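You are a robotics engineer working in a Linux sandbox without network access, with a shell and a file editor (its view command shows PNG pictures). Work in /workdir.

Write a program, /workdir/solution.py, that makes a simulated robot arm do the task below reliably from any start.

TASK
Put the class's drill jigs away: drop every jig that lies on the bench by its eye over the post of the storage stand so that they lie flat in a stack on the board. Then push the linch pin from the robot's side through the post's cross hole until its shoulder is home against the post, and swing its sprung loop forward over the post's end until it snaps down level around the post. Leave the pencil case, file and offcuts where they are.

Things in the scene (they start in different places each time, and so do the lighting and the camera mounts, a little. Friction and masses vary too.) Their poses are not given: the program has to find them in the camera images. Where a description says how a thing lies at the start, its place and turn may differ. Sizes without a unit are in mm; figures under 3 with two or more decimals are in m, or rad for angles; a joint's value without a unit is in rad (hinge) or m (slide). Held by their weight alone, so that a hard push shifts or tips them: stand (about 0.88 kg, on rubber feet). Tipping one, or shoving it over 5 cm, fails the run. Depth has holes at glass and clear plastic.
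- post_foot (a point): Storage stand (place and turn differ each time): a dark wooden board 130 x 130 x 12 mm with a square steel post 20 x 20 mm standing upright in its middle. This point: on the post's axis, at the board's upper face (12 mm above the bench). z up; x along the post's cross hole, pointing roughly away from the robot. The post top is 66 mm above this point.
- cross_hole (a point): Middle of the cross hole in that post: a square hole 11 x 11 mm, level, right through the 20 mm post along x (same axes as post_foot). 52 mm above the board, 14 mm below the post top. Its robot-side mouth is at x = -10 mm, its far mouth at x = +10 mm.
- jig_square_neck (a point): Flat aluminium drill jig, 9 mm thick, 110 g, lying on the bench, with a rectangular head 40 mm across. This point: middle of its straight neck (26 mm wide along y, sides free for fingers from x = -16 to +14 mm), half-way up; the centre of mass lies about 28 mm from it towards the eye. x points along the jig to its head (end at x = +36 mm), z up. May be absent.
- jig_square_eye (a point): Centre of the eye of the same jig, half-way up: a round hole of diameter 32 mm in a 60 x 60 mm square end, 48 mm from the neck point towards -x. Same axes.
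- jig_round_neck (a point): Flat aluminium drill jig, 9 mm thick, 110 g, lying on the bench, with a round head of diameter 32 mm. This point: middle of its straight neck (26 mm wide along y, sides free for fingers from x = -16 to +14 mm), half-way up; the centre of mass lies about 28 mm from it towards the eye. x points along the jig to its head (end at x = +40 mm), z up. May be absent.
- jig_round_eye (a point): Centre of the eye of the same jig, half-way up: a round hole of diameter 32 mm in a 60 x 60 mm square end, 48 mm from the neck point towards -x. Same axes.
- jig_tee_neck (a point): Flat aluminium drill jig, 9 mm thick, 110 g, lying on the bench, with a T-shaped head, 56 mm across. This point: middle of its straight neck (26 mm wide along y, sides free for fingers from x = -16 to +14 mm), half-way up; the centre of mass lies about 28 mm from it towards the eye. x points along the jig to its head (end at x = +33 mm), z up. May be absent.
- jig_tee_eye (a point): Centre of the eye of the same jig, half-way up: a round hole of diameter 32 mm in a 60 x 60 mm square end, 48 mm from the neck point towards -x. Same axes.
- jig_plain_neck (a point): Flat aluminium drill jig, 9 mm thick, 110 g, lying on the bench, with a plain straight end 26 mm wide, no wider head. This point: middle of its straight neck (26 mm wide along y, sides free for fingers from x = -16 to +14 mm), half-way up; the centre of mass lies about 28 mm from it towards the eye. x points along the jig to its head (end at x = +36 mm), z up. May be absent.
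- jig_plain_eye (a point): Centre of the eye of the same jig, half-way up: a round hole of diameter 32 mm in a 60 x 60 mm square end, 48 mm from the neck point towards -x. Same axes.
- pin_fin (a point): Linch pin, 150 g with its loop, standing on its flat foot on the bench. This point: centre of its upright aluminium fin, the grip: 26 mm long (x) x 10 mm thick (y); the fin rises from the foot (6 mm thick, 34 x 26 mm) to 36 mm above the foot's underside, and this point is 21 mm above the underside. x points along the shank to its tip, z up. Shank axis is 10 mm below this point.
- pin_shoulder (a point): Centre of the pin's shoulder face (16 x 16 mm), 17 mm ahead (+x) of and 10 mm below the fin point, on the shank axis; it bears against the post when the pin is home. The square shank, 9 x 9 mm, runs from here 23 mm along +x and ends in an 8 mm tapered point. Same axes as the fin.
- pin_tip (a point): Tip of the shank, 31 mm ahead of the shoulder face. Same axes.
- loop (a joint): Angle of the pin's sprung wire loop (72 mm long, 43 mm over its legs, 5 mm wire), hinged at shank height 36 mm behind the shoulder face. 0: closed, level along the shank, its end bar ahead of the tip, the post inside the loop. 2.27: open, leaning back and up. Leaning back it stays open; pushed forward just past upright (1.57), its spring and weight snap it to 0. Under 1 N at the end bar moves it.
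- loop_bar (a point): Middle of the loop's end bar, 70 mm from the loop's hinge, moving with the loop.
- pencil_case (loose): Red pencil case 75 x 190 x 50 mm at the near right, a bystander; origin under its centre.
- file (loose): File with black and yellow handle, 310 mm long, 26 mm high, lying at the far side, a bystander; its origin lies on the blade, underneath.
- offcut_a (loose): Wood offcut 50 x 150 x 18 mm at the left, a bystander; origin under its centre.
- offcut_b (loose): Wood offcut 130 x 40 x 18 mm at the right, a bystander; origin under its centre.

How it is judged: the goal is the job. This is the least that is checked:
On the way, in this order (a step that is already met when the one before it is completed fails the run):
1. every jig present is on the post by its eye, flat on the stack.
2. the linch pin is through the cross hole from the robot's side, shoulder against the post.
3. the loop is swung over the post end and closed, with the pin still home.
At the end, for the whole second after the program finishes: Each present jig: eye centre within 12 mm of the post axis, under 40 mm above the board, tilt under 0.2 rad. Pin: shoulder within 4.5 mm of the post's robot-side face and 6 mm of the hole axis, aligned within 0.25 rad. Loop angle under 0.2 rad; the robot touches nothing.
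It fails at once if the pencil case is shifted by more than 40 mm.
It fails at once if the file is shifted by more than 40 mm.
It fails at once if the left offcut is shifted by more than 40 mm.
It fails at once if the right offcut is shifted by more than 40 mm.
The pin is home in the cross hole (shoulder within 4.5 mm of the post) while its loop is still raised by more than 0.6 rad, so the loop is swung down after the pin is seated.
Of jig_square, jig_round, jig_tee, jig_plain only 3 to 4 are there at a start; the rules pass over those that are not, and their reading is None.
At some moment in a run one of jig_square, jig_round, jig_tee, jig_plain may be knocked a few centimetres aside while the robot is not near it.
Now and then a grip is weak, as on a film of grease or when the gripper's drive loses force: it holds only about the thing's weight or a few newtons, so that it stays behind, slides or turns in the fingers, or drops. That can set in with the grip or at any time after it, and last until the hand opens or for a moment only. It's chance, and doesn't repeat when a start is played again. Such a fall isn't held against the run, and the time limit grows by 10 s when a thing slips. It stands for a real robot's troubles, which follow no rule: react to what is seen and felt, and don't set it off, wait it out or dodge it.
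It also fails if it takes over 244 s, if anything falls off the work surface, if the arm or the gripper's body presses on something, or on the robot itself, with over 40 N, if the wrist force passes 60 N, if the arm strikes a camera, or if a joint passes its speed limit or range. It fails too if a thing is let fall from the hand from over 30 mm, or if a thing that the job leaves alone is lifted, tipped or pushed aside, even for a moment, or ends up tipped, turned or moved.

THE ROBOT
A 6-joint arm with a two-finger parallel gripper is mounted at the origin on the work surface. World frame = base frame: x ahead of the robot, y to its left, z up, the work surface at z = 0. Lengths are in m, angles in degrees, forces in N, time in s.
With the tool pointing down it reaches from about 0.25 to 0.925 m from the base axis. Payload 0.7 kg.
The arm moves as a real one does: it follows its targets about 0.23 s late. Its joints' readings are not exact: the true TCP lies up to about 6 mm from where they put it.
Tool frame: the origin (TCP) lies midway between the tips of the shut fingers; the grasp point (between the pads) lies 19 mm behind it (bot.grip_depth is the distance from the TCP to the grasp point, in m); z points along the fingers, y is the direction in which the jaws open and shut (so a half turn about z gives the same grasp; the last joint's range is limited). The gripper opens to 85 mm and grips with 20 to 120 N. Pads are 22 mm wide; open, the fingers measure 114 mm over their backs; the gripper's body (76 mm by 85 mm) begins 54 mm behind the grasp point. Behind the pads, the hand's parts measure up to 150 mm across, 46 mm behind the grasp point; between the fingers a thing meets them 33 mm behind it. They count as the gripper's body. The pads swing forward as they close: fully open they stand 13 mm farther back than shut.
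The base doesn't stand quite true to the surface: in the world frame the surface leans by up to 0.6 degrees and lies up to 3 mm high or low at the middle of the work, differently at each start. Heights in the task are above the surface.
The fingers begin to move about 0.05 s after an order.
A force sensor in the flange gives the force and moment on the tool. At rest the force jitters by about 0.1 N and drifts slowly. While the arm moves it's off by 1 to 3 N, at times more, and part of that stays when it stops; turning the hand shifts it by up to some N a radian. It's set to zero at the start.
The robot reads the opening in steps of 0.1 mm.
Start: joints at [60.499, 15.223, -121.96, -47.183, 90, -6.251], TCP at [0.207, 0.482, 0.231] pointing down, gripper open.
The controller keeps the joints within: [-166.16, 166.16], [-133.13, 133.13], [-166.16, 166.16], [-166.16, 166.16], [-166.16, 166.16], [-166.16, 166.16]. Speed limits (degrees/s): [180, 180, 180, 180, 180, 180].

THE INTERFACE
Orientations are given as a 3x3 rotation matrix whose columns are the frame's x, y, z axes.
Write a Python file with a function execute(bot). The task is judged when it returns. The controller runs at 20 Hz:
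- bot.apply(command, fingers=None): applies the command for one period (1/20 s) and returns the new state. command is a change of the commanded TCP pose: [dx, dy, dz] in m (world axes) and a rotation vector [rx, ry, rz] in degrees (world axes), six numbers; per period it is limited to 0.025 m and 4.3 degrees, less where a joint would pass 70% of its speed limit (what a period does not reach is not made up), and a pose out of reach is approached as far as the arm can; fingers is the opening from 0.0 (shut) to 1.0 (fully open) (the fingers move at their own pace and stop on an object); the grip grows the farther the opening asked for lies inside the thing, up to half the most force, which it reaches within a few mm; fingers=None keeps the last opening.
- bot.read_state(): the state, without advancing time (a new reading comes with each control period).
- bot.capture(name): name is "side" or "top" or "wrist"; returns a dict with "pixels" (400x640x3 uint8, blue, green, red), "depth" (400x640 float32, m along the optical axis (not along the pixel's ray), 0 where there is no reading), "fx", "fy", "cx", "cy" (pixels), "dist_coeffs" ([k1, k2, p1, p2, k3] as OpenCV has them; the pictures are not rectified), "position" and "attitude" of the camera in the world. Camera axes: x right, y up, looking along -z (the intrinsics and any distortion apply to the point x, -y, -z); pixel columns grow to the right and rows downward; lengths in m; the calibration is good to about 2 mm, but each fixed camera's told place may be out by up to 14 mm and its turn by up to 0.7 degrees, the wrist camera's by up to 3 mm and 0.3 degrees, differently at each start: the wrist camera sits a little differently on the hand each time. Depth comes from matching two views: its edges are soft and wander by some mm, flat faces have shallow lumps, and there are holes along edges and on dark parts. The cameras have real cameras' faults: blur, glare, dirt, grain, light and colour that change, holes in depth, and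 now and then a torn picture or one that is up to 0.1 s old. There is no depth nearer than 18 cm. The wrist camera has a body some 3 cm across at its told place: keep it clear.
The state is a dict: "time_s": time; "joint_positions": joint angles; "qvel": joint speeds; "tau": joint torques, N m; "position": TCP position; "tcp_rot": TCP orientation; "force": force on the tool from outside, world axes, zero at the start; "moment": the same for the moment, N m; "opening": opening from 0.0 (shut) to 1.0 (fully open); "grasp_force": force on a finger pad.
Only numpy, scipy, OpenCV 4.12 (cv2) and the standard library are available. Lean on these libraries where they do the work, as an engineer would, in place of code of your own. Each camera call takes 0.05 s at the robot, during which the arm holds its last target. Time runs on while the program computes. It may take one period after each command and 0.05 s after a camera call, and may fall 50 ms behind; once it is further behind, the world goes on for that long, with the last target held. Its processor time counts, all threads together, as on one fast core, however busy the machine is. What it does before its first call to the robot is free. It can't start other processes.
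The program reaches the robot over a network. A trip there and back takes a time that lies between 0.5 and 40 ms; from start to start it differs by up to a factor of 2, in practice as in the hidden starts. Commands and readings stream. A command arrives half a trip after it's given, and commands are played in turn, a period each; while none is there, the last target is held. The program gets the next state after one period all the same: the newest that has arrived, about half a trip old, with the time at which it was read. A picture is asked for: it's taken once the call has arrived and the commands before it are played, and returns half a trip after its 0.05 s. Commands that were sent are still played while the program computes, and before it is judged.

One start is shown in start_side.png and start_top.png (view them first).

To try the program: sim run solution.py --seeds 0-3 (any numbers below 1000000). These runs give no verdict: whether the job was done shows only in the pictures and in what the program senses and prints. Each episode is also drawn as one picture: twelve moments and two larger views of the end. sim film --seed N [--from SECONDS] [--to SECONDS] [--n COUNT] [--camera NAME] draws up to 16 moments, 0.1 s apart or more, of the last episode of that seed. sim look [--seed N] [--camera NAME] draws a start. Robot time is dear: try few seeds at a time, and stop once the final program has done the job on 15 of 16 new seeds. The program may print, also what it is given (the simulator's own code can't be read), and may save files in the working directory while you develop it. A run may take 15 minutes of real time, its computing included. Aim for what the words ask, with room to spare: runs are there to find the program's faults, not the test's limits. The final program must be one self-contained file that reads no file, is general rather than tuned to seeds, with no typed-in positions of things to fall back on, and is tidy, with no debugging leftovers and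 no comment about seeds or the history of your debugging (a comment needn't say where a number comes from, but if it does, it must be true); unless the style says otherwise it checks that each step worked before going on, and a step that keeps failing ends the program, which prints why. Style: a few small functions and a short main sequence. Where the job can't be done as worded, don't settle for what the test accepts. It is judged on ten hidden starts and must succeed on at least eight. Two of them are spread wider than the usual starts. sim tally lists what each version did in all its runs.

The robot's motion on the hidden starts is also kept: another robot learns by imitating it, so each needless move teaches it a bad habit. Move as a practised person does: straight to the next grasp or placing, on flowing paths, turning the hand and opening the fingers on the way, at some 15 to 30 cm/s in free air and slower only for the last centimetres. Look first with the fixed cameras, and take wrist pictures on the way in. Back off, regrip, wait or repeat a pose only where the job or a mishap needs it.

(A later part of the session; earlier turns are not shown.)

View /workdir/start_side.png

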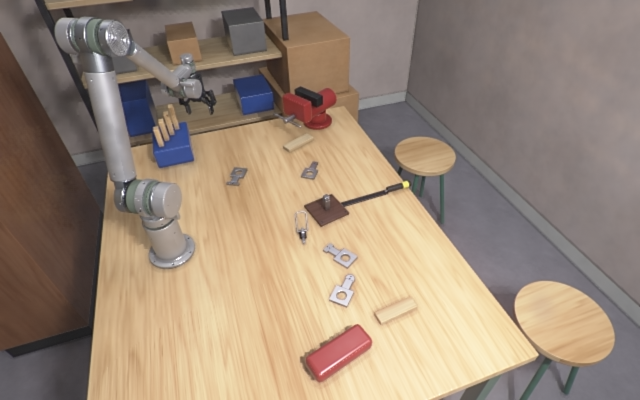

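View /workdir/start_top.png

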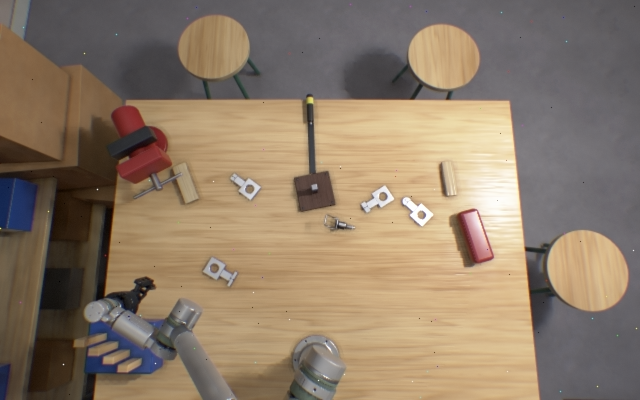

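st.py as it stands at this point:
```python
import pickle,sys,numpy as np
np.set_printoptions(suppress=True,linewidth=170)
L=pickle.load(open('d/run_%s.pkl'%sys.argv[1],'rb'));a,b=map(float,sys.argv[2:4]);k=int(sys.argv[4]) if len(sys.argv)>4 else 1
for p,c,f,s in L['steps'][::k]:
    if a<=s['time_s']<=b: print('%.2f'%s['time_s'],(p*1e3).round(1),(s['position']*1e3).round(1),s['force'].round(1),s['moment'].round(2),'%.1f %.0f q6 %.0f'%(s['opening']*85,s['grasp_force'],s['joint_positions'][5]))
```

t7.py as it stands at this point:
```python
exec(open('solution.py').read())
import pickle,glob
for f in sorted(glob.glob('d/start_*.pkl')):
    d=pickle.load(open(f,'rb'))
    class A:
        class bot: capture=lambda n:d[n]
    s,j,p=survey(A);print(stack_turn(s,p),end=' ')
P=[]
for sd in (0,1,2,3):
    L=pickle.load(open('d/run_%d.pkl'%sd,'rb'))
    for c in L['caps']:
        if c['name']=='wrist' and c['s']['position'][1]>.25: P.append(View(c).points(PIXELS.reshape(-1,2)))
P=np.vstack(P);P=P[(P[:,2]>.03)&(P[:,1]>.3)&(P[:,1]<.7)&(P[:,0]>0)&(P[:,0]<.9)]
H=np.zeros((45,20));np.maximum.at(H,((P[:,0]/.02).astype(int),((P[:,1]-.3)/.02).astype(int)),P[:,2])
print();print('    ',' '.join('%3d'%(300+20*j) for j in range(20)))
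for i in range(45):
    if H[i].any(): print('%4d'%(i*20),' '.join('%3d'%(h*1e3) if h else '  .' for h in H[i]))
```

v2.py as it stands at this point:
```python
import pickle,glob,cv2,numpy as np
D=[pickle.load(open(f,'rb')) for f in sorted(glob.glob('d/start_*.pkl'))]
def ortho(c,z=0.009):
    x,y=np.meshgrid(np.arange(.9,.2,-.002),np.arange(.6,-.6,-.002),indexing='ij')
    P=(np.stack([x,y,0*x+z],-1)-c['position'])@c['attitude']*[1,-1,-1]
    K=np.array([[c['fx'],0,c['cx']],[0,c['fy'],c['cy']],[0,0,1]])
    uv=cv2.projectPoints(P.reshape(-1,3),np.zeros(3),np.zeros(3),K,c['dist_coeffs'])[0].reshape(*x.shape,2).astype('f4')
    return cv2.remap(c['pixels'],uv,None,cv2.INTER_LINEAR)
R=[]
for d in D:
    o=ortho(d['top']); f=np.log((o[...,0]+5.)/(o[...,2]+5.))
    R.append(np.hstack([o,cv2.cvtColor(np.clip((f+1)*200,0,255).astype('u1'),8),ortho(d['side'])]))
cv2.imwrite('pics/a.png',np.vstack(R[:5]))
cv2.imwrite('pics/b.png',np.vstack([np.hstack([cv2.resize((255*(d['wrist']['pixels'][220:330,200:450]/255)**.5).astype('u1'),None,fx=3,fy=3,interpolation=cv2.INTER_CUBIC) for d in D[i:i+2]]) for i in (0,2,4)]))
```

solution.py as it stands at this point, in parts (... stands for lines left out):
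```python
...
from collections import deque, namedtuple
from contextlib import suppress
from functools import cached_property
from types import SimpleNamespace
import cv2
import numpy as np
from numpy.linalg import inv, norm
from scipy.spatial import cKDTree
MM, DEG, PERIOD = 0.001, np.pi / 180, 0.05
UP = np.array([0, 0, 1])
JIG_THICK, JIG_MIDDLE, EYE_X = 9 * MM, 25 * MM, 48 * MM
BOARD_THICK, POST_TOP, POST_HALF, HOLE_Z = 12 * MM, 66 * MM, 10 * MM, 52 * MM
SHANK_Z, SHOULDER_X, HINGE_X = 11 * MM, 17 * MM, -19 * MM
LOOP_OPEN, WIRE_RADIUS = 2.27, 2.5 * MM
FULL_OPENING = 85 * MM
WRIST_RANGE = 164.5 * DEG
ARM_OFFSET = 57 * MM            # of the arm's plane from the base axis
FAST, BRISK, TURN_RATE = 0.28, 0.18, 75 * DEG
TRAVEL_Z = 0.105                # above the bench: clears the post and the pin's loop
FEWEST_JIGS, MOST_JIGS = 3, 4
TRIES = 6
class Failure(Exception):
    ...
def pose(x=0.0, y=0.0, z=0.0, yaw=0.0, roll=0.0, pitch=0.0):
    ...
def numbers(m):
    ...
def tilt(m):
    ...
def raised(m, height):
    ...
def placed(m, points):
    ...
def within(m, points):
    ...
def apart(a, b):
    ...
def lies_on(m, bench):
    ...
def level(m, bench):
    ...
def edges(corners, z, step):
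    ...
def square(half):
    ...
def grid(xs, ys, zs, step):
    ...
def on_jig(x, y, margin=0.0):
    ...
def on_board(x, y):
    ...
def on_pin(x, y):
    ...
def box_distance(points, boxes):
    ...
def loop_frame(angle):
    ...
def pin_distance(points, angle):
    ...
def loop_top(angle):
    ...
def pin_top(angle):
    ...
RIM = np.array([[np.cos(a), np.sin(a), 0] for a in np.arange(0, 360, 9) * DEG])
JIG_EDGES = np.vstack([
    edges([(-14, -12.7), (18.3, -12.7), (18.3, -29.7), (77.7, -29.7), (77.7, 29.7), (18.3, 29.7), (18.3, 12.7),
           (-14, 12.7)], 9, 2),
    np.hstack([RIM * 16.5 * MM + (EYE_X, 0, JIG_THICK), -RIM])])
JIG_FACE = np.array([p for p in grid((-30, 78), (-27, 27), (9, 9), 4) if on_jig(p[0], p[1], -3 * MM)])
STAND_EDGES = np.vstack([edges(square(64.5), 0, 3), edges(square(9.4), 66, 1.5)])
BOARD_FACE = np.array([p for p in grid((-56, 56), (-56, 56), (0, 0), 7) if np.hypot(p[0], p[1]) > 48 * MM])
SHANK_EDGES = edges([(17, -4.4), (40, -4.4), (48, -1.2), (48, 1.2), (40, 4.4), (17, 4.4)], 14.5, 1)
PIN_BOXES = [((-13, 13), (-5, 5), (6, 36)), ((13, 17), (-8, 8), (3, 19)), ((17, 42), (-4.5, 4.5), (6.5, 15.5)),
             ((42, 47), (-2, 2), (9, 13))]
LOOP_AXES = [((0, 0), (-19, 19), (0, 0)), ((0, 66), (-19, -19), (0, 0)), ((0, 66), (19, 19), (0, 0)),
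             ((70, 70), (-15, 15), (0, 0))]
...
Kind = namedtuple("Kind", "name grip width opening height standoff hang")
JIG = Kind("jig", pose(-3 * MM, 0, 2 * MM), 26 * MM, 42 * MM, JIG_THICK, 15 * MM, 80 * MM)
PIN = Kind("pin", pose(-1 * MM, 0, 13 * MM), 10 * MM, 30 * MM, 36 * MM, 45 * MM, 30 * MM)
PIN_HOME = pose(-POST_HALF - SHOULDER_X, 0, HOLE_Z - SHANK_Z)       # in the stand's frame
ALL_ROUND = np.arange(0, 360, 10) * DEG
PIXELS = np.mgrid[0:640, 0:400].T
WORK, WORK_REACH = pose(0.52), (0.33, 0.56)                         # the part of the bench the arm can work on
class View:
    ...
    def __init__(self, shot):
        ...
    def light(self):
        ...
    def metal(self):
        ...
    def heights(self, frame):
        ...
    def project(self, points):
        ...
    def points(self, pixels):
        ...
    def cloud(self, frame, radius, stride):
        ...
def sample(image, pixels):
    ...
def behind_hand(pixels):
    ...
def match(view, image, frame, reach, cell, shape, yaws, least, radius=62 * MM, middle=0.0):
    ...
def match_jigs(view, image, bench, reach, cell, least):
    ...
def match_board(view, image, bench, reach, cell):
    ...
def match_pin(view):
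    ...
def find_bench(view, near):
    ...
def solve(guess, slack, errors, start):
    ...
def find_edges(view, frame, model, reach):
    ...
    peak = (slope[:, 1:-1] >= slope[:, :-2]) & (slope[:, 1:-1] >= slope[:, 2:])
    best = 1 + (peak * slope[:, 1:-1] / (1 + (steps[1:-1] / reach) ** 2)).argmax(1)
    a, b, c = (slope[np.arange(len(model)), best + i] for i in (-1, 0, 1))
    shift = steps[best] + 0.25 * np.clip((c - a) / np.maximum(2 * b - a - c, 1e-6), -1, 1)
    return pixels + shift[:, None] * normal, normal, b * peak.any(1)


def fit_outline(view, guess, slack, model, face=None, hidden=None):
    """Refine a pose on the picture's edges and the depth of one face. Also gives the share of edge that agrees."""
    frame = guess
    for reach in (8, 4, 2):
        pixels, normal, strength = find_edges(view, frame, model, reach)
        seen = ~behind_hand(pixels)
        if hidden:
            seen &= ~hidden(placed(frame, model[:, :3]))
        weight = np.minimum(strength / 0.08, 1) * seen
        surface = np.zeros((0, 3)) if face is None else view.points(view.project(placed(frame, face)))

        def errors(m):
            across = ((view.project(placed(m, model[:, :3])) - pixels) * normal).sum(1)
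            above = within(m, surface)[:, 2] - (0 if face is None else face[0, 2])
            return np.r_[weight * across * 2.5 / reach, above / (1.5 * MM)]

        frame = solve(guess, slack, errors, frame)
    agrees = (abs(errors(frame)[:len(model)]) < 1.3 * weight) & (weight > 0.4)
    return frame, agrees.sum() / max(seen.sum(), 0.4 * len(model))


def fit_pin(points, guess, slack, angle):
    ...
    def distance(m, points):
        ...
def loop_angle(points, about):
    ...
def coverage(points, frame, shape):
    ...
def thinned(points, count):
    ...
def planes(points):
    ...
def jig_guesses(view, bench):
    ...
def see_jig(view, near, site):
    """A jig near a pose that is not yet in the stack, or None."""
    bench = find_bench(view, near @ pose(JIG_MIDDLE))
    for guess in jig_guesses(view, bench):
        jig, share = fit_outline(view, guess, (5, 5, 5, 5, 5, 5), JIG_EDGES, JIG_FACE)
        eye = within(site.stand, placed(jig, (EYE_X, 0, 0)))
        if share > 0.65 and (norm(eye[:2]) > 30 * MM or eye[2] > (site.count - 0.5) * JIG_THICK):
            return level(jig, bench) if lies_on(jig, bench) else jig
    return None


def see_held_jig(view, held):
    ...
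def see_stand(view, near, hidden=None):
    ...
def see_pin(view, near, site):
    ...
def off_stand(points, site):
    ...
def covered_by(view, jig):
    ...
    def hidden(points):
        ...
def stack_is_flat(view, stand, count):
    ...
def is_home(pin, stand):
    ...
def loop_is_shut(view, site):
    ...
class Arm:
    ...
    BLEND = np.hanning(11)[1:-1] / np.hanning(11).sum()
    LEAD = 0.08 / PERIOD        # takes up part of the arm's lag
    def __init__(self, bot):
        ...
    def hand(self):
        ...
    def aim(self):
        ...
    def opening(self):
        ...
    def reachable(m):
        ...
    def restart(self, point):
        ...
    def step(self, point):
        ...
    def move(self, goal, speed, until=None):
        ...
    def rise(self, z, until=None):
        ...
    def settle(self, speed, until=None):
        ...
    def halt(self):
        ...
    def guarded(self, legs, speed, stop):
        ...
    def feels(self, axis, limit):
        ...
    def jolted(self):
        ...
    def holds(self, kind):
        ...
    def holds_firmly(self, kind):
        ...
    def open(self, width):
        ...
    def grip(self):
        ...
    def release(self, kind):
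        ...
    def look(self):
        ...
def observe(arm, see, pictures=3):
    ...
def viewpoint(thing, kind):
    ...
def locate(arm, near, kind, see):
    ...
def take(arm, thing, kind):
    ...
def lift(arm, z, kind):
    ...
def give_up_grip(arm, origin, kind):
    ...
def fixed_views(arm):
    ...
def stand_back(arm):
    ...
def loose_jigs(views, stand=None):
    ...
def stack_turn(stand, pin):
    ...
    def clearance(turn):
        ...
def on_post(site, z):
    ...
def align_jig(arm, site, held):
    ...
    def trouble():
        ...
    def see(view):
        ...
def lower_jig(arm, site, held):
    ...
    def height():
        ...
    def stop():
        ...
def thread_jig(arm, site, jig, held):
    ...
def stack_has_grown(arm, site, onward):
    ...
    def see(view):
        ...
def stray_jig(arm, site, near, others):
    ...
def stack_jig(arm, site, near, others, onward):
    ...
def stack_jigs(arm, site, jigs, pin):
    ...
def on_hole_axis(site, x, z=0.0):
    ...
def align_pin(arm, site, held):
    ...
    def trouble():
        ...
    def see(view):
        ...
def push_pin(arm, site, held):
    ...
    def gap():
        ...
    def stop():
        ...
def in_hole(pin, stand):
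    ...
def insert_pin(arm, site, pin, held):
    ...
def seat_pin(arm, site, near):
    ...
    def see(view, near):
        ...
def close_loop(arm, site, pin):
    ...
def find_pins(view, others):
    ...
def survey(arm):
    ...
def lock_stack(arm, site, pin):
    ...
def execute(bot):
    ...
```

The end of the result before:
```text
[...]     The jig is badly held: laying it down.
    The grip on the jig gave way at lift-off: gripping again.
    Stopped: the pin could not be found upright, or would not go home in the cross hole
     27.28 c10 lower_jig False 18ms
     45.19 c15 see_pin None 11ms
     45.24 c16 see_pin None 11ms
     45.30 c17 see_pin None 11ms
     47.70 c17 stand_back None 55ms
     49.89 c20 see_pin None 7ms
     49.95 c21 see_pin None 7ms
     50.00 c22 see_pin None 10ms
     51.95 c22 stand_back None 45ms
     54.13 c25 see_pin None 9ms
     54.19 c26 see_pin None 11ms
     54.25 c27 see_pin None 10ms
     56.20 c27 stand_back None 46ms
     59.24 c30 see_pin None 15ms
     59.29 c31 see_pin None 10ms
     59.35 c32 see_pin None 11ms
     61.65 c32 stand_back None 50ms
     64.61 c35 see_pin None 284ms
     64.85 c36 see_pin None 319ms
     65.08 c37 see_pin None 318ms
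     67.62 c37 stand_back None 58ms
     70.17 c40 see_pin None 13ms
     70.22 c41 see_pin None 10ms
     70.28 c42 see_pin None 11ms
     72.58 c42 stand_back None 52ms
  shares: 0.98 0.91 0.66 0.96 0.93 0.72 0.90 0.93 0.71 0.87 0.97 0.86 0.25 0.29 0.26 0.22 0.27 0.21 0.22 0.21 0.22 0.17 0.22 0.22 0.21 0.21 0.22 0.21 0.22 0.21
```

```bash
cd /workdir; cat > ov2.py <<'E'
# replay fit_outline calls with overlays: ov2.py seed:cap[:n] ...
import pickle,sys
exec(open('solution.py').read()+open('ov.py').read())
I=[]
for a in sys.argv[1:]:
    sd,ci=map(int,a.split(':'));L=pickle.load(open('d/run_%d.pkl'%sd,'rb'));c=L['caps'][ci];D=[]
    if c['name']!='wrist':
        I.append(cv2.resize(c['pixels'][20:380,140:500],(660,660),interpolation=cv2.INTER_CUBIC));continue
    v=View(c)
    for n,T,i,args,r in L['calls']:
        if n=='fit_outline' and i==ci and len(D)<2:
            px,nr,st=find_edges(v,r[0],args[3],2);D.append((px,np.minimum(st/.08,1),v.project(placed(r[0],args[3][:,:3]))))
    I.append(overlay(c,D,3,(210,60,430,280),.8))
while len(I)%3:I.append(I[0]*0)
cv2.imwrite('pics/a.png',np.vstack([np.hstack(I[i:i+3]) for i in range(0,len(I),3)]))
E
python3 ov2.py 10:1 10:7 10:9 13:1 13:4 13:10 13:12 13:15 13:18; grep -E 'c(2|9|10|11|12|15) ' d/out_13.txt | cut -c1-330; grep -E 'c(2|7|9) ' d/out_10.txt | cut -c1-330; python3 st.py 13 26.2 27.5
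```

View /workdir/pics/a.png

```text
      0.34 c2 survey ([568.0, -28.0, 12.0, 20.0, -0.0, 0.0], ([452.6, 211.7, 0.0, 170.0, -0.0, 0.0], [549.7, -271.5, 0.0, -150.0, -0.0, 0.0], [539.9, 235.2, 0.0, -50.0, -0.0, 0.0]), [744.2, 31.3, 0.0, -170.0, -0.0, 0.0]) 356ms
     20.73 c9 fit_outline ([533.8, -280.1, -2.9, -151.8, 0.1, 0.8], 0.90) 24ms
     20.73 c9 see_jig [533.8, -280.1, -2.9, -151.8, 0.4, 1.1] 47ms
     22.23 c9 take [3.7, 0.2, -3.3, 0.0, -0.0, 0.0] 38ms
     25.98 c10 fit_outline ([511.9, -52.8, 93.6, 18.0, 1.2, -0.3], 0.93) 19ms
     25.98 c10 see_held_jig [511.9, -52.8, 93.6, 18.0, 1.2, -0.3] 20ms
     25.98 c10 fit_outline ([559.8, -36.6, 9.5, 18.0, 0.1, 0.8], 0.71) 22ms
     25.98 c10 see_stand [559.8, -36.6, 9.5, 18.0, 0.1, 0.8] 47ms
     27.28 c10 lower_jig False 18ms
     32.78 c10 give_up_grip [536.8, -278.7, 0.0, -151.8, -0.0, 0.0] 127ms
     32.78 c10 thread_jig [536.8, -278.7, 0.0, -151.8, -0.0, 0.0] 339ms
     33.99 c11 fit_outline ([533.0, -280.1, -3.0, -151.2, 0.1, 1.1], 0.87) 23ms
     33.99 c11 see_jig [533.0, -280.1, -2.9, -151.2, 0.5, 1.1] 46ms
     35.49 c11 take [3.7, 0.1, -3.3, 0.0, -0.0, 0.0] 36ms
     40.06 c12 fit_outline ([514.4, -52.5, 93.4, 17.7, 1.1, 0.3], 0.97) 16ms
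     40.06 c12 see_held_jig [514.4, -52.5, 93.4, 17.7, 1.1, 0.3] 17ms
     40.06 c12 fit_outline ([556.1, -37.9, 9.5, 18.4, 0.1, 0.8], 0.86) 19ms
     40.06 c12 see_stand [556.1, -37.9, 9.5, 18.4, 0.1, 0.8] 41ms
     41.51 c12 lower_jig True 31ms
     41.66 c12 thread_jig [510.8, -53.1, 28.1, 18.4, 0.1, 0.8] 222ms
     45.19 c15 see_pin None 11ms
      0.33 c2 survey ([624.0, -40.0, 12.0, 0.0, -0.0, 0.0], ([467.2, -192.1, 0.0, 140.0, -0.0, 0.0], [620.6, 291.7, 0.0, 170.0, -0.0, 0.0], [464.5, -283.4, 0.0, -20.0, -0.0, 0.0], [448.0, 347.0, 0.0, 90.0, -0.0, 0.0], [488.5, -25.7, 0.0, 120.0, -0.0, 0.0]), [811.8, 31.3, 0.0, -10.0, -0.0, 0.0]) 334ms
     17.48 c7 fit_outline ([575.2, -44.2, 89.5, 3.9, -0.2, 9.0], 0.78) 33ms
     17.48 c7 fit_outline ([576.9, -44.6, 85.7, 5.4, 0.8, -3.6], 0.67) 29ms
     17.48 c7 fit_outline ([576.4, -43.7, 90.3, 0.4, -0.4, 0.2], 0.62) 28ms
     17.53 c7 fit_outline ([575.4, -44.3, 90.6, 4.0, -0.3, 10.4], 0.79) 28ms
     17.53 c7 see_held_jig [575.4, -44.3, 90.6, 4.0, -0.3, 10.4] 122ms
     17.58 c7 fit_outline ([623.3, -41.8, 6.8, 3.4, 0.4, 1.1], 0.90) 34ms
     17.58 c7 see_stand [623.3, -41.8, 6.8, 3.4, 0.4, 1.1] 79ms
     19.13 c7 lower_jig True 36ms
     19.28 c7 thread_jig [575.6, -44.7, 16.6, 3.4, 0.4, 1.1] 348ms
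     21.91 c9 fit_outline ([490.9, -54.9, 2.0, 144.7, 10.9, -16.5], 0.41) 15ms
     21.91 c9 fit_outline ([630.7, 1.5, -2.5, -168.4, -0.0, 1.0], 0.37) 20ms
     21.98 c9 fit_outline ([571.1, -47.9, 16.3, 2.9, 0.3, 1.0], 0.73) 12ms
     21.98 c9 see_jig None 169ms
Traceback (most recent call last):
  File "/workdir/ov2.py", line 6, in <module>
    sd,ci=map(int,a.split(':'));L=pickle.load(open('d/run_%d.pkl'%sd,'rb'));c=L['caps'][ci];D=[]
                                  ~~~~~~~~~~~^^^^^^^^^^^^^^^^^^^^^^^^^^^^^^
TypeError: Kind.__new__() takes 7 positional arguments but 8 were given
Traceback (most recent call last):
  File "/workdir/st.py", line 3, in <module>
    L=pickle.load(open('d/run_%s.pkl'%sys.argv[1],'rb'));a,b=map(float,sys.argv[2:4]);k=int(sys.argv[4]) if len(sys.argv)>4 else 1
TypeError: Kind.__new__() takes 7 positional arguments but 8 were given
```

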